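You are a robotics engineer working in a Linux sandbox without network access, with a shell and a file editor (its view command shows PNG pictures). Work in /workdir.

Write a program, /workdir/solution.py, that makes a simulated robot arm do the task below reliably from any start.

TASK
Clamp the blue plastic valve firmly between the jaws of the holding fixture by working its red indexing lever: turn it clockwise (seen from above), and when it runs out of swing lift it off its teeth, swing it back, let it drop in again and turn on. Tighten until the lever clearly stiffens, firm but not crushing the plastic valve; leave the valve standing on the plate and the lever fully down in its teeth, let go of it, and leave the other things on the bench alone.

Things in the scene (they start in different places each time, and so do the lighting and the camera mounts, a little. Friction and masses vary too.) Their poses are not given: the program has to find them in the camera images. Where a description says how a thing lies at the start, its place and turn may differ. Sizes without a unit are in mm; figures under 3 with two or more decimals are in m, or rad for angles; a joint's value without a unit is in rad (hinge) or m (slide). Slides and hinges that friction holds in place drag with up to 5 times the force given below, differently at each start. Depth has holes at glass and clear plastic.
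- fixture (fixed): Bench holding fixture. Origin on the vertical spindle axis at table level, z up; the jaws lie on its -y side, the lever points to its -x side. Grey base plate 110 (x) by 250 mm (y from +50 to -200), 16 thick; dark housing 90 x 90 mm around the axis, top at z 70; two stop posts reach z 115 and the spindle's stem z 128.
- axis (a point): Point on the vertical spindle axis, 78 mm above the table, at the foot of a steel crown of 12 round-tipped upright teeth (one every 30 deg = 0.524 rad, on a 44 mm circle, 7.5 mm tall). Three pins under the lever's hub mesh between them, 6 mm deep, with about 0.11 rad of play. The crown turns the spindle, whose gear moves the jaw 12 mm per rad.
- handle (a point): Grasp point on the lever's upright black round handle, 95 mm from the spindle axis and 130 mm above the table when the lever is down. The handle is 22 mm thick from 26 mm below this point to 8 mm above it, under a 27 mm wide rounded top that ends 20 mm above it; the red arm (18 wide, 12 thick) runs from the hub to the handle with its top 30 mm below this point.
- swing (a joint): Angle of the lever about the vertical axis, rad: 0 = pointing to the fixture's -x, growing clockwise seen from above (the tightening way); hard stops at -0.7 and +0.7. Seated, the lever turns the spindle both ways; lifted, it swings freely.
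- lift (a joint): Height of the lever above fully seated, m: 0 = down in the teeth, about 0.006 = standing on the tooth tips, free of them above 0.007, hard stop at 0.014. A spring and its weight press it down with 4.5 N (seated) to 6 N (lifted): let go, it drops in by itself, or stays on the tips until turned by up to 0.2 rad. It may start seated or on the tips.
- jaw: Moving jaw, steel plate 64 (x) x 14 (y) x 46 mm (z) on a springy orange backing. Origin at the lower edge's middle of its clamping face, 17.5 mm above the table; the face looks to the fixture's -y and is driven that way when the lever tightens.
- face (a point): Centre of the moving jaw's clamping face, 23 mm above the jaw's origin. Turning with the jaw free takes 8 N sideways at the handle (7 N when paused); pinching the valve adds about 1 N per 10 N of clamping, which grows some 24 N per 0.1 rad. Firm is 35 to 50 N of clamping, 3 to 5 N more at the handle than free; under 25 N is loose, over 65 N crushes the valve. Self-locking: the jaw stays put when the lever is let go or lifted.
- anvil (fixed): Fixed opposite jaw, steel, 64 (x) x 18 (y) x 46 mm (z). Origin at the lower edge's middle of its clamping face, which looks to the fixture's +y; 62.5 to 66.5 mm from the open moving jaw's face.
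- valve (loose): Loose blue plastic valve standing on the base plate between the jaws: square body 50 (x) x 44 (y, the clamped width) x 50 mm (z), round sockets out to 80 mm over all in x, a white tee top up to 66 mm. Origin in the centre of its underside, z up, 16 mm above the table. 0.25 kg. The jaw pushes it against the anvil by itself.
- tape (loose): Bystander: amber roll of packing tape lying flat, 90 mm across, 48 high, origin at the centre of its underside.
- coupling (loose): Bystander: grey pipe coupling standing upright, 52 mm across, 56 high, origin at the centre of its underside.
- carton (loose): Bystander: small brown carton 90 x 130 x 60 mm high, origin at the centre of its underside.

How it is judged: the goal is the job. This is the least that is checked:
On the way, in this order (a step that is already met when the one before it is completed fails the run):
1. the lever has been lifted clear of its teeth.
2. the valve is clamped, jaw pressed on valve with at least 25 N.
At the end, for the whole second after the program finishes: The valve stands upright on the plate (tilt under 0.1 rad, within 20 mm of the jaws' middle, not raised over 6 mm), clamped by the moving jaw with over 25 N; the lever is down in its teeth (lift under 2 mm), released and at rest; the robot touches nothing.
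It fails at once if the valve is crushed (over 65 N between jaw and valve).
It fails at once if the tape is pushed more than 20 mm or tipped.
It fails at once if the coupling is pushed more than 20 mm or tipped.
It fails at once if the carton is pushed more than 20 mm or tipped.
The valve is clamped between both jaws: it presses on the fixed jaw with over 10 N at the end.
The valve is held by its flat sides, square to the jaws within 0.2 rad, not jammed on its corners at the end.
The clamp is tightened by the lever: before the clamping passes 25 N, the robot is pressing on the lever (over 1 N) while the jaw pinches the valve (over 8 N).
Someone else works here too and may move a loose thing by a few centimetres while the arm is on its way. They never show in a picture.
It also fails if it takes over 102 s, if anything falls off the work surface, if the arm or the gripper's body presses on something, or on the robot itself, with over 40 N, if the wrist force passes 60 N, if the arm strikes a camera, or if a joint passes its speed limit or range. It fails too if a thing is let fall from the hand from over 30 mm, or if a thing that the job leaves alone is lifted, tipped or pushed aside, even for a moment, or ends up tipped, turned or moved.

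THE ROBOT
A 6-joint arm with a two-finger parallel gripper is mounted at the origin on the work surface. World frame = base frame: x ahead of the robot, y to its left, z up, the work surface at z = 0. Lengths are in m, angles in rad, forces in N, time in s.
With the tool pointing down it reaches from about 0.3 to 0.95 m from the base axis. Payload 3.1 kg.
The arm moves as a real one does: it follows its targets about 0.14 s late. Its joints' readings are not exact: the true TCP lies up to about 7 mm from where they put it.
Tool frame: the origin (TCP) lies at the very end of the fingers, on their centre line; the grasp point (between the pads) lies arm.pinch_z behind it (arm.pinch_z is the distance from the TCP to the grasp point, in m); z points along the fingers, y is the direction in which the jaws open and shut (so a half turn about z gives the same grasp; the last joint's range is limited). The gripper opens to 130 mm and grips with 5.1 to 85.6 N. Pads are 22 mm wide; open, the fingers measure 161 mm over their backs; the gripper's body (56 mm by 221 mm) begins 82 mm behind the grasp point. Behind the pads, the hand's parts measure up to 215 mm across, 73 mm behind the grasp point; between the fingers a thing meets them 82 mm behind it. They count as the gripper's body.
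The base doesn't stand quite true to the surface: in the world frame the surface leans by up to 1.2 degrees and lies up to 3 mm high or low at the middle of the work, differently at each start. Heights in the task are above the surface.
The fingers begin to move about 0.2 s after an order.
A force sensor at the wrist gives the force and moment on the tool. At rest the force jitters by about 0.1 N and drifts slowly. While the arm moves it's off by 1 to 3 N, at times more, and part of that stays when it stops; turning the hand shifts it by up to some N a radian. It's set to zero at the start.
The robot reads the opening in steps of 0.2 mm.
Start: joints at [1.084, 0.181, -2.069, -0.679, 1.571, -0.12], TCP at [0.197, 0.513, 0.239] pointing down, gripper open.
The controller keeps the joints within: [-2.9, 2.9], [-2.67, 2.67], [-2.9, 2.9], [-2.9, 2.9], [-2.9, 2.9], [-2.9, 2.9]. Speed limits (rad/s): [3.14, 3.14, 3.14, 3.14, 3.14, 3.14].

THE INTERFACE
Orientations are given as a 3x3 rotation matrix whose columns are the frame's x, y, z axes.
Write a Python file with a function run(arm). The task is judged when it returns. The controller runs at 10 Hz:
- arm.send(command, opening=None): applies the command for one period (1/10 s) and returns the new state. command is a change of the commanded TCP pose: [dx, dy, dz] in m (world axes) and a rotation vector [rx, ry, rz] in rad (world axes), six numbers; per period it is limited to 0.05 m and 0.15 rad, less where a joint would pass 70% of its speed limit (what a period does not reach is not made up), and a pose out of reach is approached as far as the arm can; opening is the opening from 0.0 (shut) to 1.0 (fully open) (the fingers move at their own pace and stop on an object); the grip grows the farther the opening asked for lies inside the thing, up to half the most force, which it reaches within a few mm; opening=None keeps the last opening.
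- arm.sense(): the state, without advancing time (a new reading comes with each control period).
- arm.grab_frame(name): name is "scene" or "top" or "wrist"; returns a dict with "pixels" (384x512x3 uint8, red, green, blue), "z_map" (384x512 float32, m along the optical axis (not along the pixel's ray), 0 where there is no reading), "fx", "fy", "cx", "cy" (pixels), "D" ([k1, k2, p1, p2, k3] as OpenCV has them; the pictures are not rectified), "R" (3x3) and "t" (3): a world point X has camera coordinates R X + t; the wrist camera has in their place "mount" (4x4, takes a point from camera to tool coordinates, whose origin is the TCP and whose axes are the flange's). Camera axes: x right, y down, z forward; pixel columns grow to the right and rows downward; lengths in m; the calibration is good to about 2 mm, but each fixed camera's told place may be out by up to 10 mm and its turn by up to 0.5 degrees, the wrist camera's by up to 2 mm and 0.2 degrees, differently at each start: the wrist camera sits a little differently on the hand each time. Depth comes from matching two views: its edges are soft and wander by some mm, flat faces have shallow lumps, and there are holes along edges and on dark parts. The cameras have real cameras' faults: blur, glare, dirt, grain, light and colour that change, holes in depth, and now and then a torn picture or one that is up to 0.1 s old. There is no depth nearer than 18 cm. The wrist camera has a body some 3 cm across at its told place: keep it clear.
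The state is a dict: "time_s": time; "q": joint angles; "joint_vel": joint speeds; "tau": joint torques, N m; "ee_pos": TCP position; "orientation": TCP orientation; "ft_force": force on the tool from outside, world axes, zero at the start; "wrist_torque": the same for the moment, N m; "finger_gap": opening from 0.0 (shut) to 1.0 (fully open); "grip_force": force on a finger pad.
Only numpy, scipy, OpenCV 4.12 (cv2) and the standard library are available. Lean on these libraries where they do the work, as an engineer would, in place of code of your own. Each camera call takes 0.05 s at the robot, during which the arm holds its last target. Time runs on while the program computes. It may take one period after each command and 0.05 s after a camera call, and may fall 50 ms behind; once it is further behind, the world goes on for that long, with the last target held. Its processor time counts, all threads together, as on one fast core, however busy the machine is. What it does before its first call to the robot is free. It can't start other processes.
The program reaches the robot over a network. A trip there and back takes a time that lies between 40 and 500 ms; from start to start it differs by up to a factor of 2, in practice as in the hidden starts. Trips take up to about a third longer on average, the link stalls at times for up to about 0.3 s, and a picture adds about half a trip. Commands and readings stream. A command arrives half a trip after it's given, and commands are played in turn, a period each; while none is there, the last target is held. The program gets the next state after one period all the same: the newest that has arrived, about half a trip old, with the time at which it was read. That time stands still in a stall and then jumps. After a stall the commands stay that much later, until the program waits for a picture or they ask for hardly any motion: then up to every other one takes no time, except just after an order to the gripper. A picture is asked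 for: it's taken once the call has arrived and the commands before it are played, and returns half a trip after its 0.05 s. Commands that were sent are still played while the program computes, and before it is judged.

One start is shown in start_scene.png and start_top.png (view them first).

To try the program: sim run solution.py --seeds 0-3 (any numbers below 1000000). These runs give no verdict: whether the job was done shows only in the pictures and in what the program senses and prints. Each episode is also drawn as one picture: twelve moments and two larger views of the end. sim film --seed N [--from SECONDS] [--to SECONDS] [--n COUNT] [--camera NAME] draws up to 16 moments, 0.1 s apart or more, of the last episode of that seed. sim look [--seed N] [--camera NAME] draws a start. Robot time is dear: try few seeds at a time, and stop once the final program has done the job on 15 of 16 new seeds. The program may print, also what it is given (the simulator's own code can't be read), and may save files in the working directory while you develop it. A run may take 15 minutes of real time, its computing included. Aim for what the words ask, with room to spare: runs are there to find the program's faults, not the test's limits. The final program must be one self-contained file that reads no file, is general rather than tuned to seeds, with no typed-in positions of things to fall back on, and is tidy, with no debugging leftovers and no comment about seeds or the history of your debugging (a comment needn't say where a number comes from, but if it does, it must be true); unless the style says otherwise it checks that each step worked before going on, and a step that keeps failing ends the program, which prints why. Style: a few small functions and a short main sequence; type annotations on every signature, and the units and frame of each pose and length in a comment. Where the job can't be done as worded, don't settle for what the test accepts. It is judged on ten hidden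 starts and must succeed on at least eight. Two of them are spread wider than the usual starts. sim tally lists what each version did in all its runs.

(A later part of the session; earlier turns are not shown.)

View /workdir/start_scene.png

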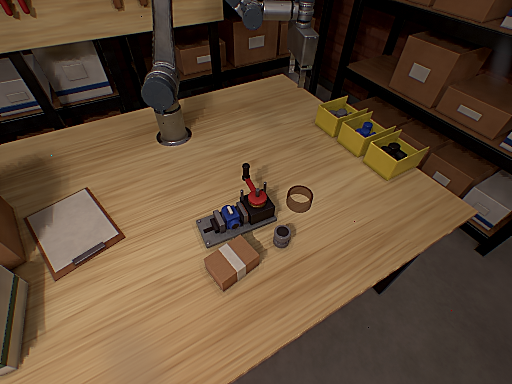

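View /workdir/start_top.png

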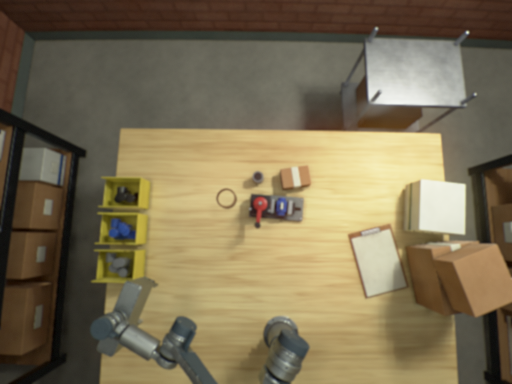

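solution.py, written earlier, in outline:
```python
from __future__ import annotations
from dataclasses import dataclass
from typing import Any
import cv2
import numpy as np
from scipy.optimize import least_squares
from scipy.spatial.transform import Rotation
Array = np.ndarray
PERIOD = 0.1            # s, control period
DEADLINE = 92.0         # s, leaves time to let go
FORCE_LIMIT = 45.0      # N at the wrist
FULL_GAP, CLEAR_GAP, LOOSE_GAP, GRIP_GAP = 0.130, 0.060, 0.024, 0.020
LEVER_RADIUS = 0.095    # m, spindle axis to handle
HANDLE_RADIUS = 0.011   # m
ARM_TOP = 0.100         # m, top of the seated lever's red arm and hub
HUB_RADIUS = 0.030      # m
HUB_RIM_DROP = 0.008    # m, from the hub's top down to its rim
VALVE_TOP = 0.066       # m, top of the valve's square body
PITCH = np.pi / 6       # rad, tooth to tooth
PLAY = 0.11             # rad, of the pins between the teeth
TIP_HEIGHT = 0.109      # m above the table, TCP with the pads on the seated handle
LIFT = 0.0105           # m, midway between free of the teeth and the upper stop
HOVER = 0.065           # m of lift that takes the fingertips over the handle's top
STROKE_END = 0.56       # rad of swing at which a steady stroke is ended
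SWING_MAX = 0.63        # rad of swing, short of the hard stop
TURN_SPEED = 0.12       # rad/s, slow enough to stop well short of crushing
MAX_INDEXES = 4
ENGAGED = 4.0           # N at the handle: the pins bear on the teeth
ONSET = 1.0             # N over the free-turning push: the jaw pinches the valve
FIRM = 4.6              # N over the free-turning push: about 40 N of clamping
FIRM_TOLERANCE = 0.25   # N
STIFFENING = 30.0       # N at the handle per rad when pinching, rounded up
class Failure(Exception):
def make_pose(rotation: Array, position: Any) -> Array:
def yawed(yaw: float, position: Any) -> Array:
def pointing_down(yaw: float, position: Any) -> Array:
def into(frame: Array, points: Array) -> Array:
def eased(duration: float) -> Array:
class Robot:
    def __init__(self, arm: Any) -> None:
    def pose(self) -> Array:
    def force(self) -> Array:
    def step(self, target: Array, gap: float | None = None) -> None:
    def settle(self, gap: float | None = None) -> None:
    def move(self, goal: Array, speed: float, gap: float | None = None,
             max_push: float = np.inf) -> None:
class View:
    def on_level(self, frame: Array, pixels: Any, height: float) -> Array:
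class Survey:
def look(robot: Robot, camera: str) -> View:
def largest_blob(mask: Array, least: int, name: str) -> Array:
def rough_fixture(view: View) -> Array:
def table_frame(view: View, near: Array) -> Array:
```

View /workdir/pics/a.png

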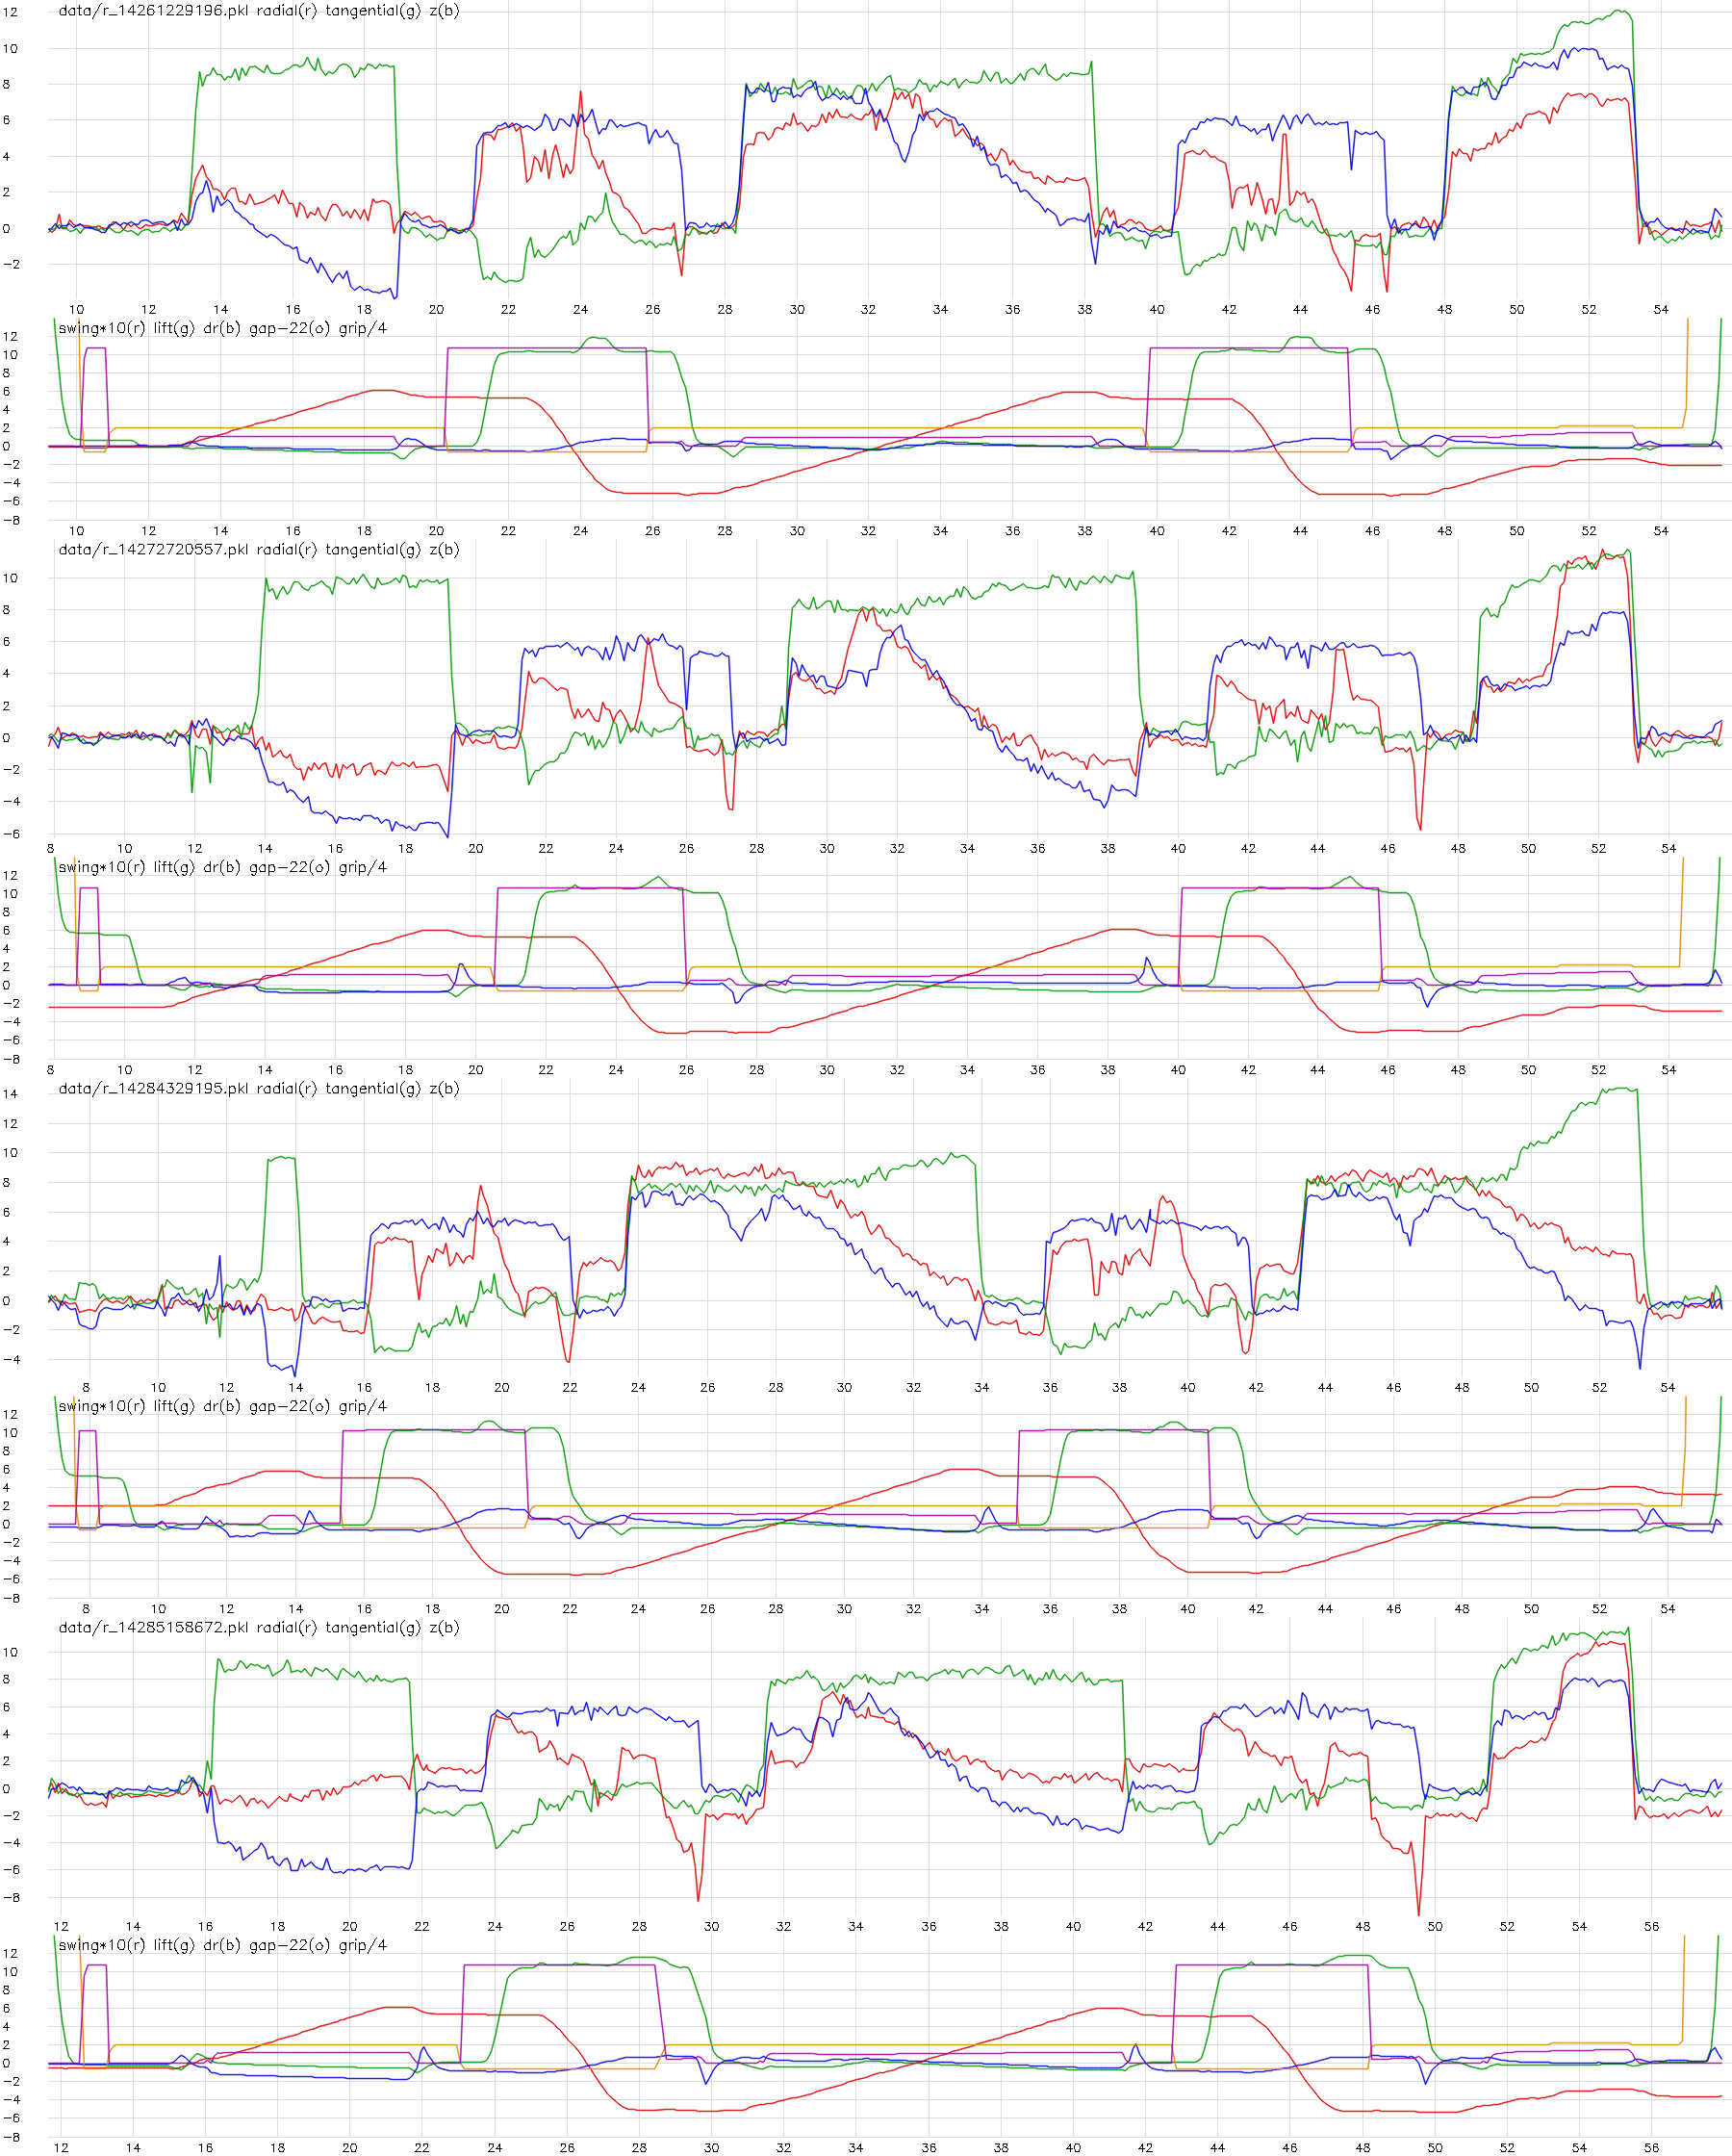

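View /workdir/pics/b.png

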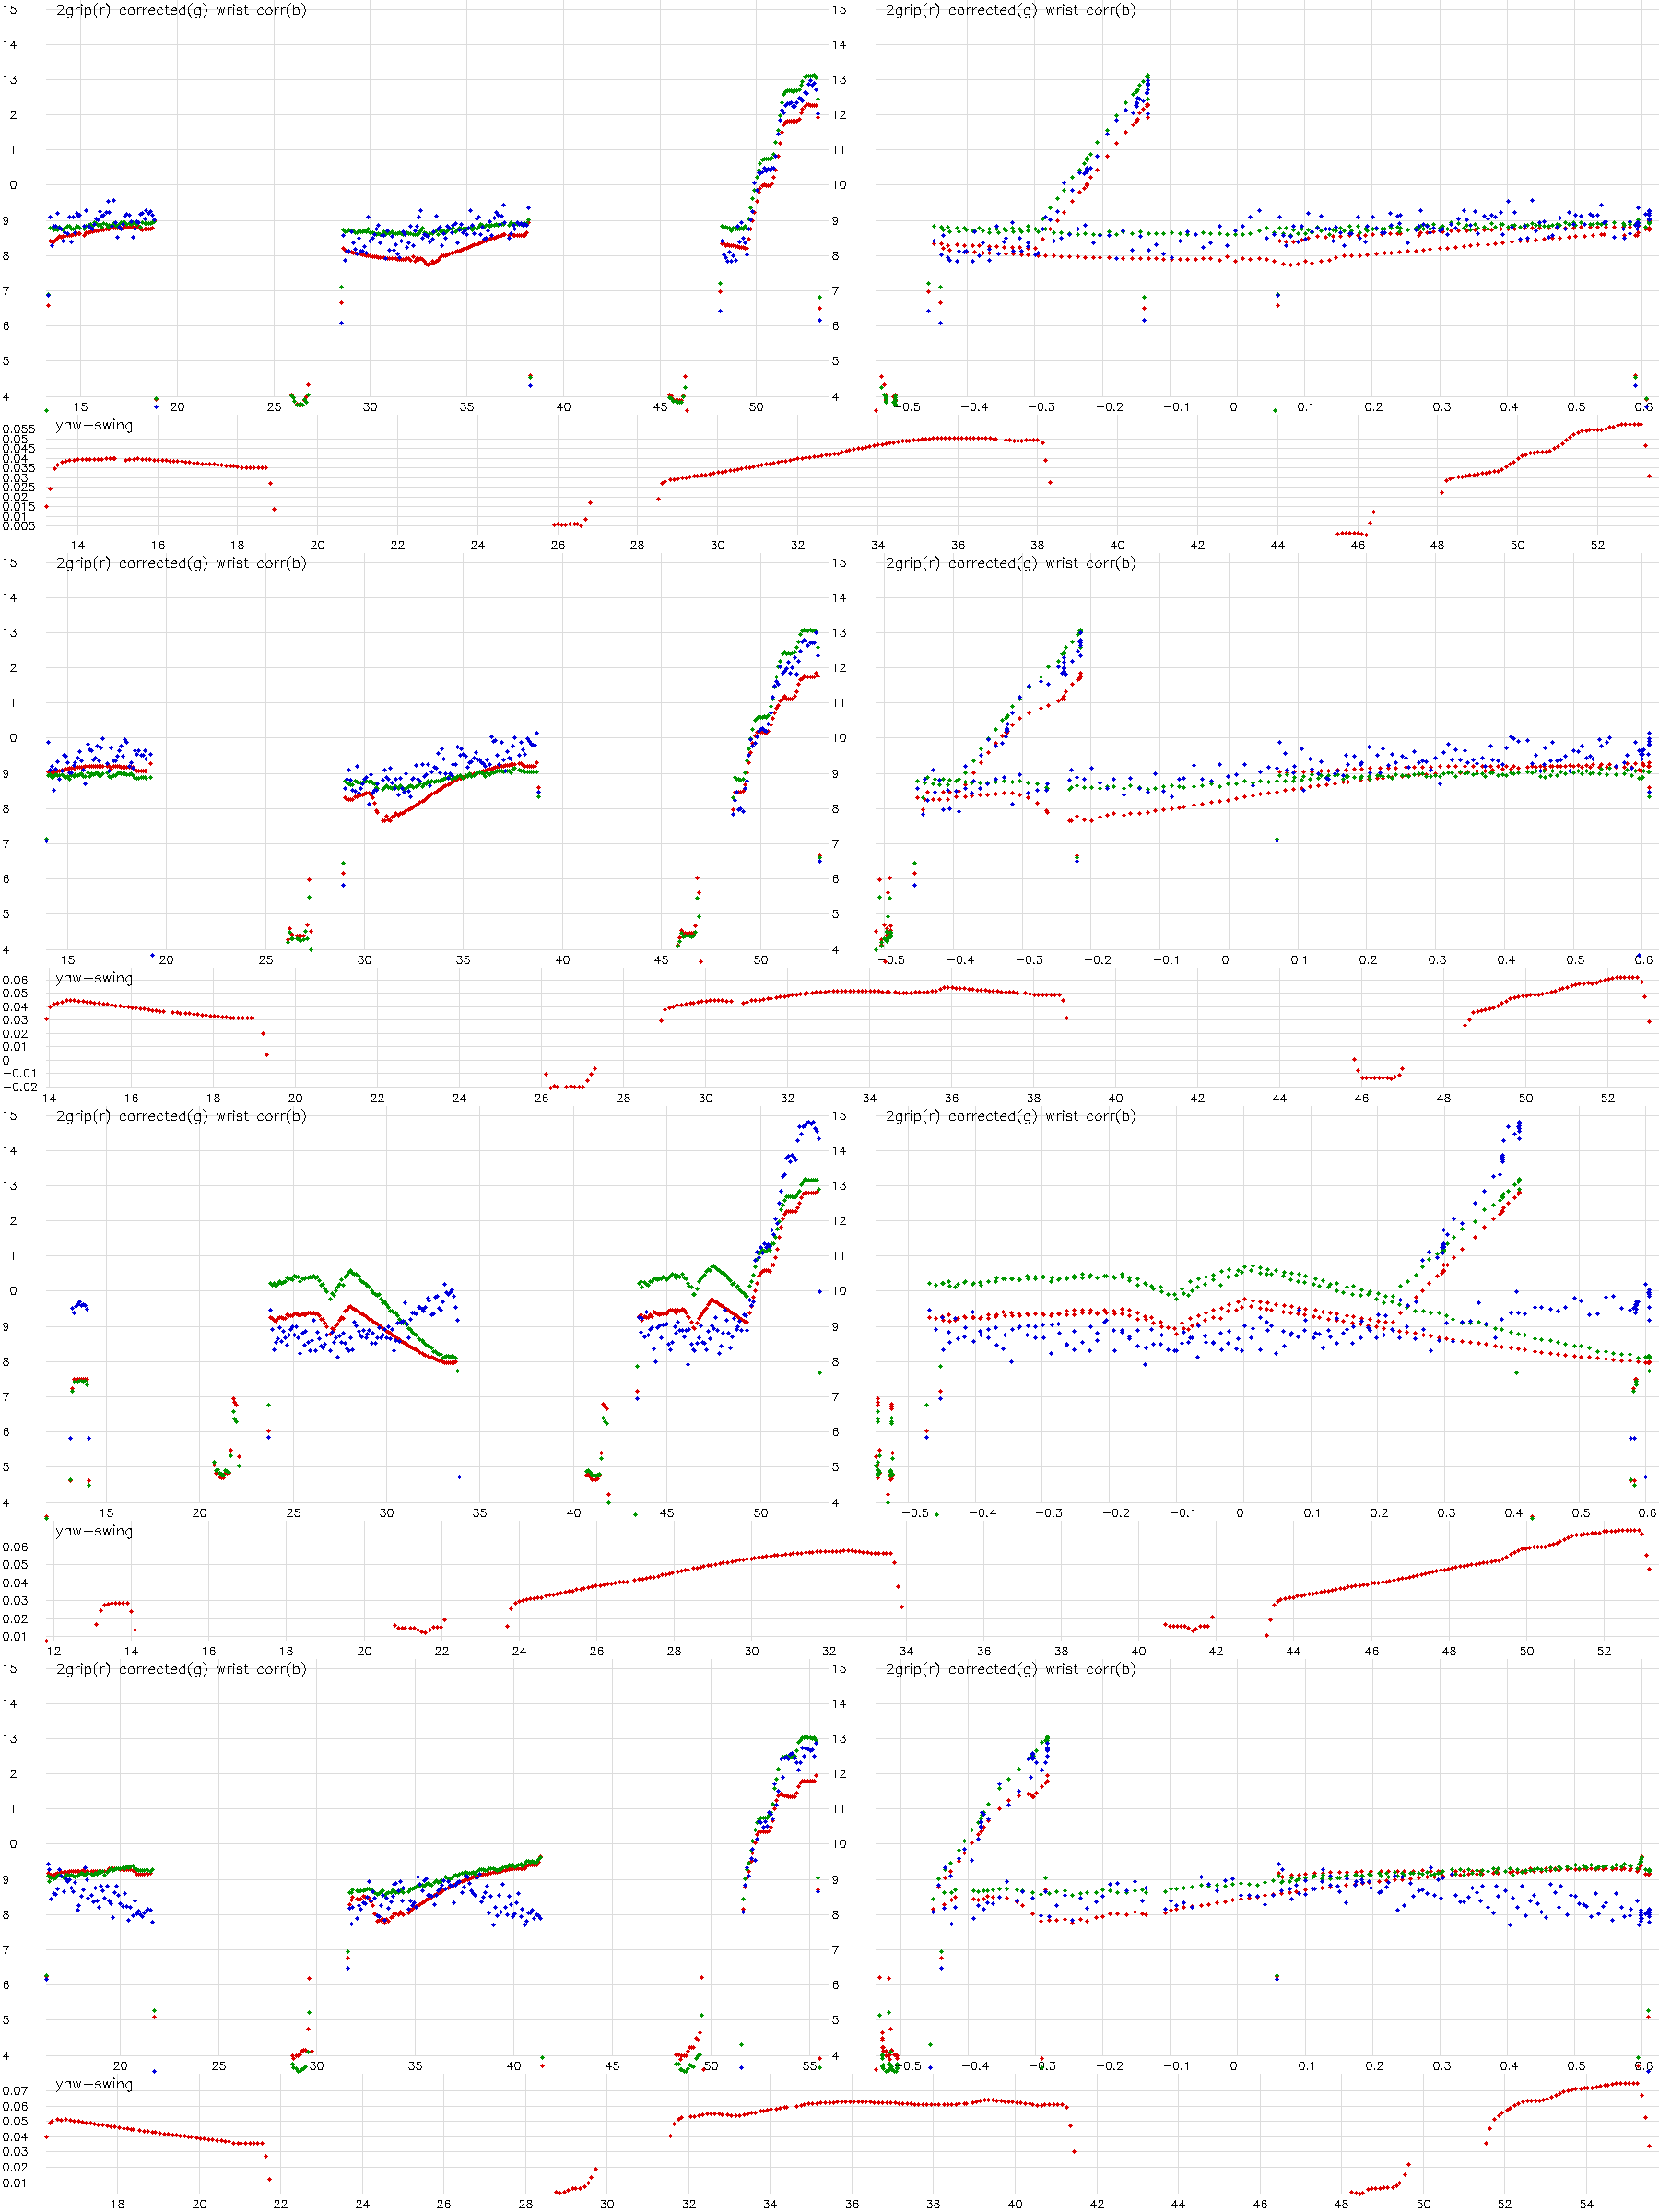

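```bash
cd /workdir; cat > dev/t2.py <<'E'
import pickle,glob,sys,numpy as np,cv2
sys.path.insert(0,'.'); from solution import *
class A:
    def __init__(s,f,st): s.f,s.st=f,st
    def sense(s): return s.st
    def grab_frame(s,n): return s.f
R=[]
for p,i in [(sys.argv[k],int(sys.argv[k+1])) for k in range(1,len(sys.argv),2)]:
    o=pickle.load(open(p,'rb')); n,f,s=o['frames'][i]; v=look(Robot(A(f,s)),n)
    im=f['pixels'][...,::-1].copy(); m=im//3; m[v.red]=(0,0,255); m[v.blue]=(255,0,0); m[f['z_map']==0,1]=90
    R.append(np.hstack([im,m]))
cv2.imwrite('pics/a.png',cv2.resize(np.vstack(R),None,fx=1.5,fy=1.5))
E
python3 dev/t2.py data/r_14285158672.pkl 1 data/r_14285158672.pkl 4 data/r_14285158672.pkl 7
```

View /workdir/pics/a.png

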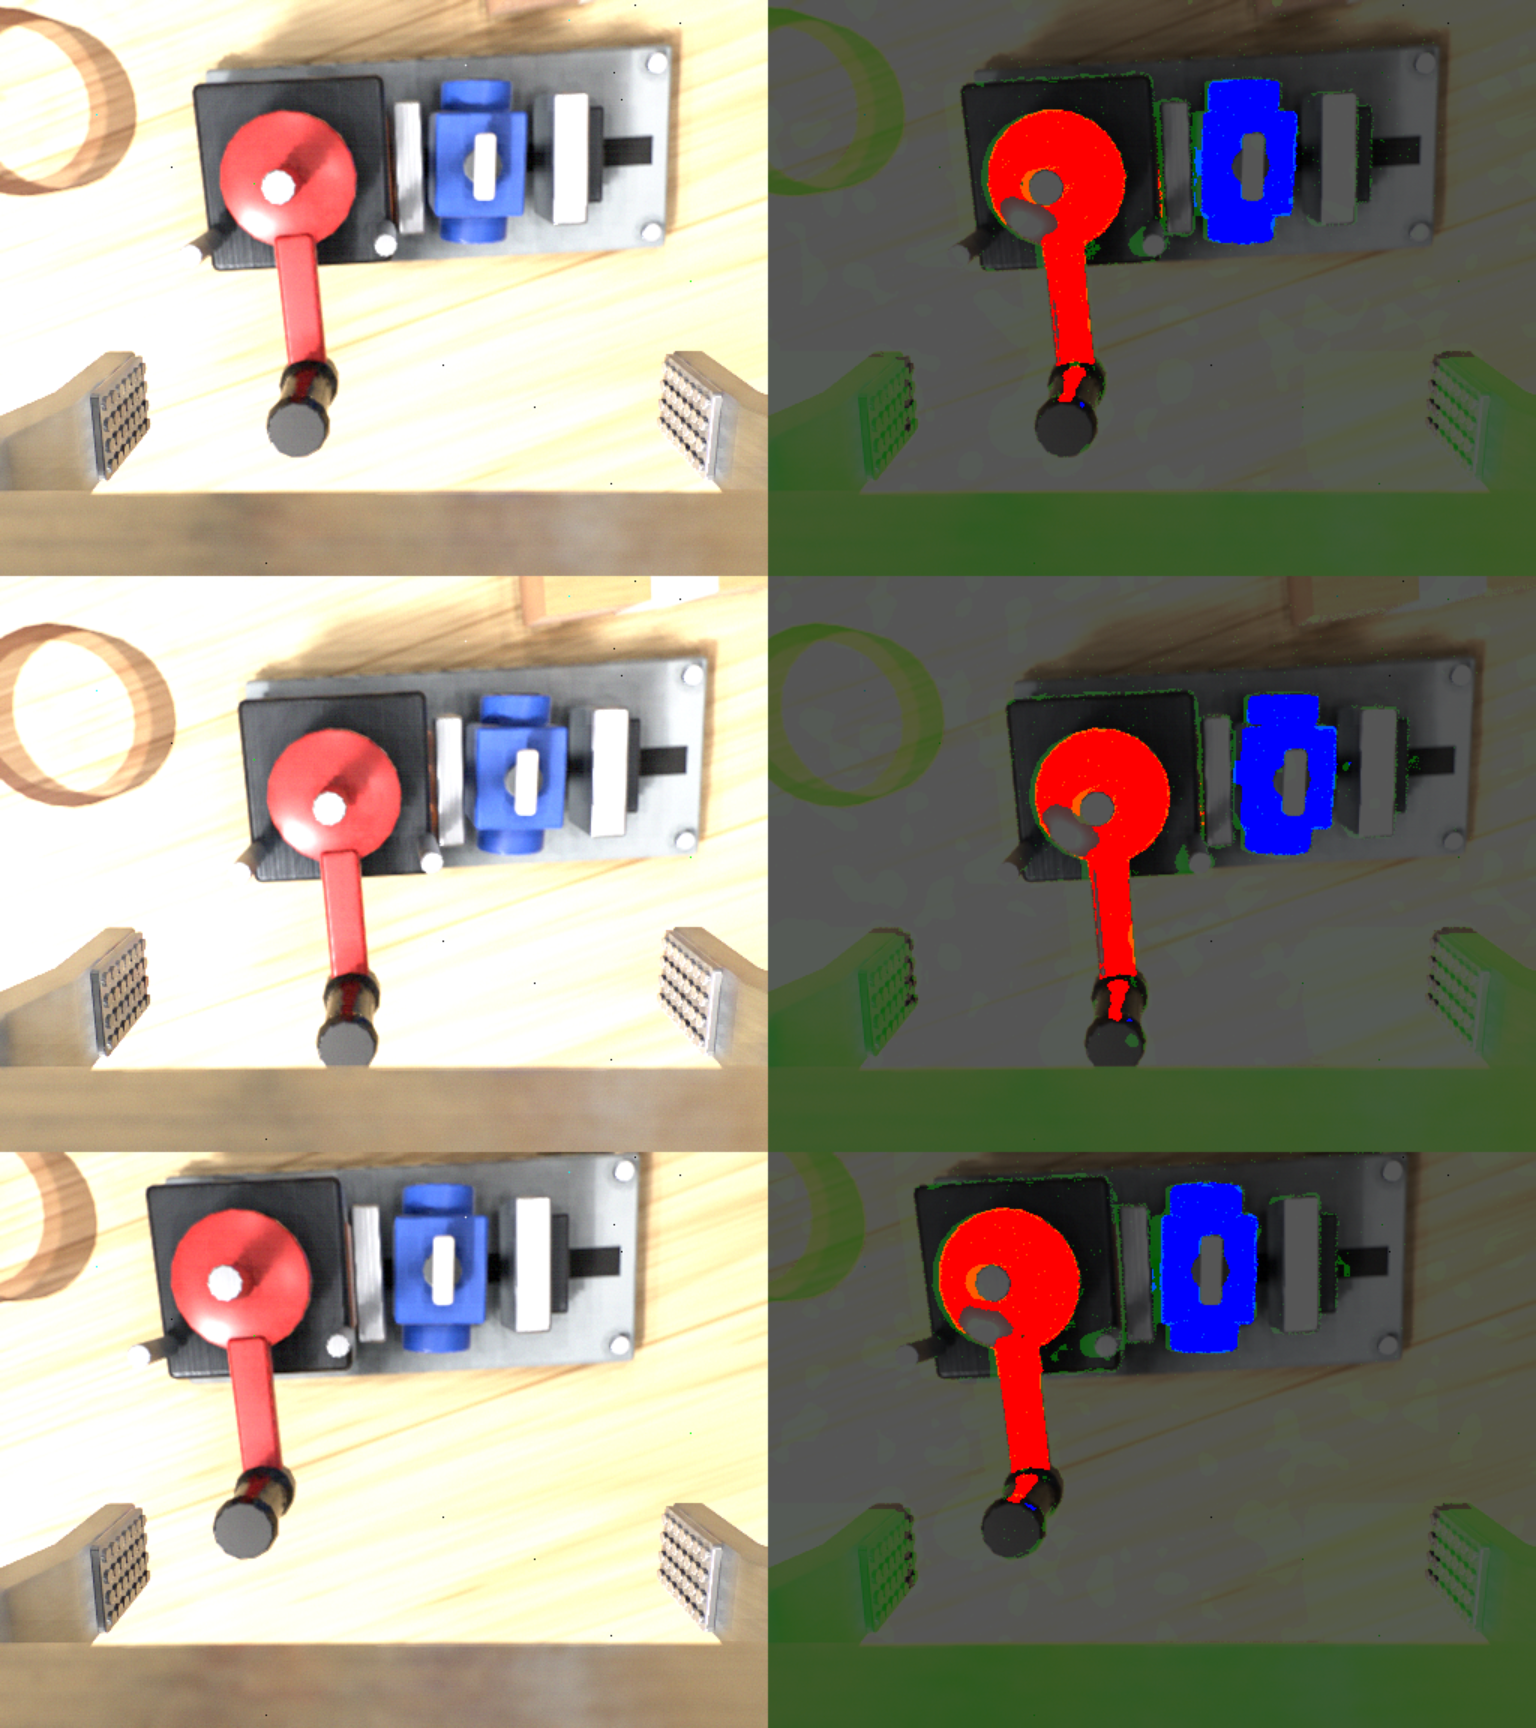

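```bash
cd /workdir; for s in 0 1 2 3; do sim film --seed $s --n 2 --camera scene; done
```

```bash
cd /workdir; python3 -c "
import cv2,numpy as np
R=[]
for n in ['13_0','13_1','13_2','13_3','9_8']:
    I=cv2.imread('pics/film_%s.png'%n); R.append(np.hstack([I[y+40:y+190,x+80:x+260] for x,y in((0,0),(300,0),(600,0),(900,450))]))
cv2.imwrite('pics/a.png',cv2.resize(np.vstack(R),None,fx=2.2,fy=2.2,interpolation=cv2.INTER_CUBIC))"
```

View /workdir/pics/a.png

```text
picture: /workdir/pics/part_0_0.png
picture: /workdir/pics/part_1_1.png
picture: /workdir/pics/part_2_2.png
picture: /workdir/pics/part_3_3.png
```

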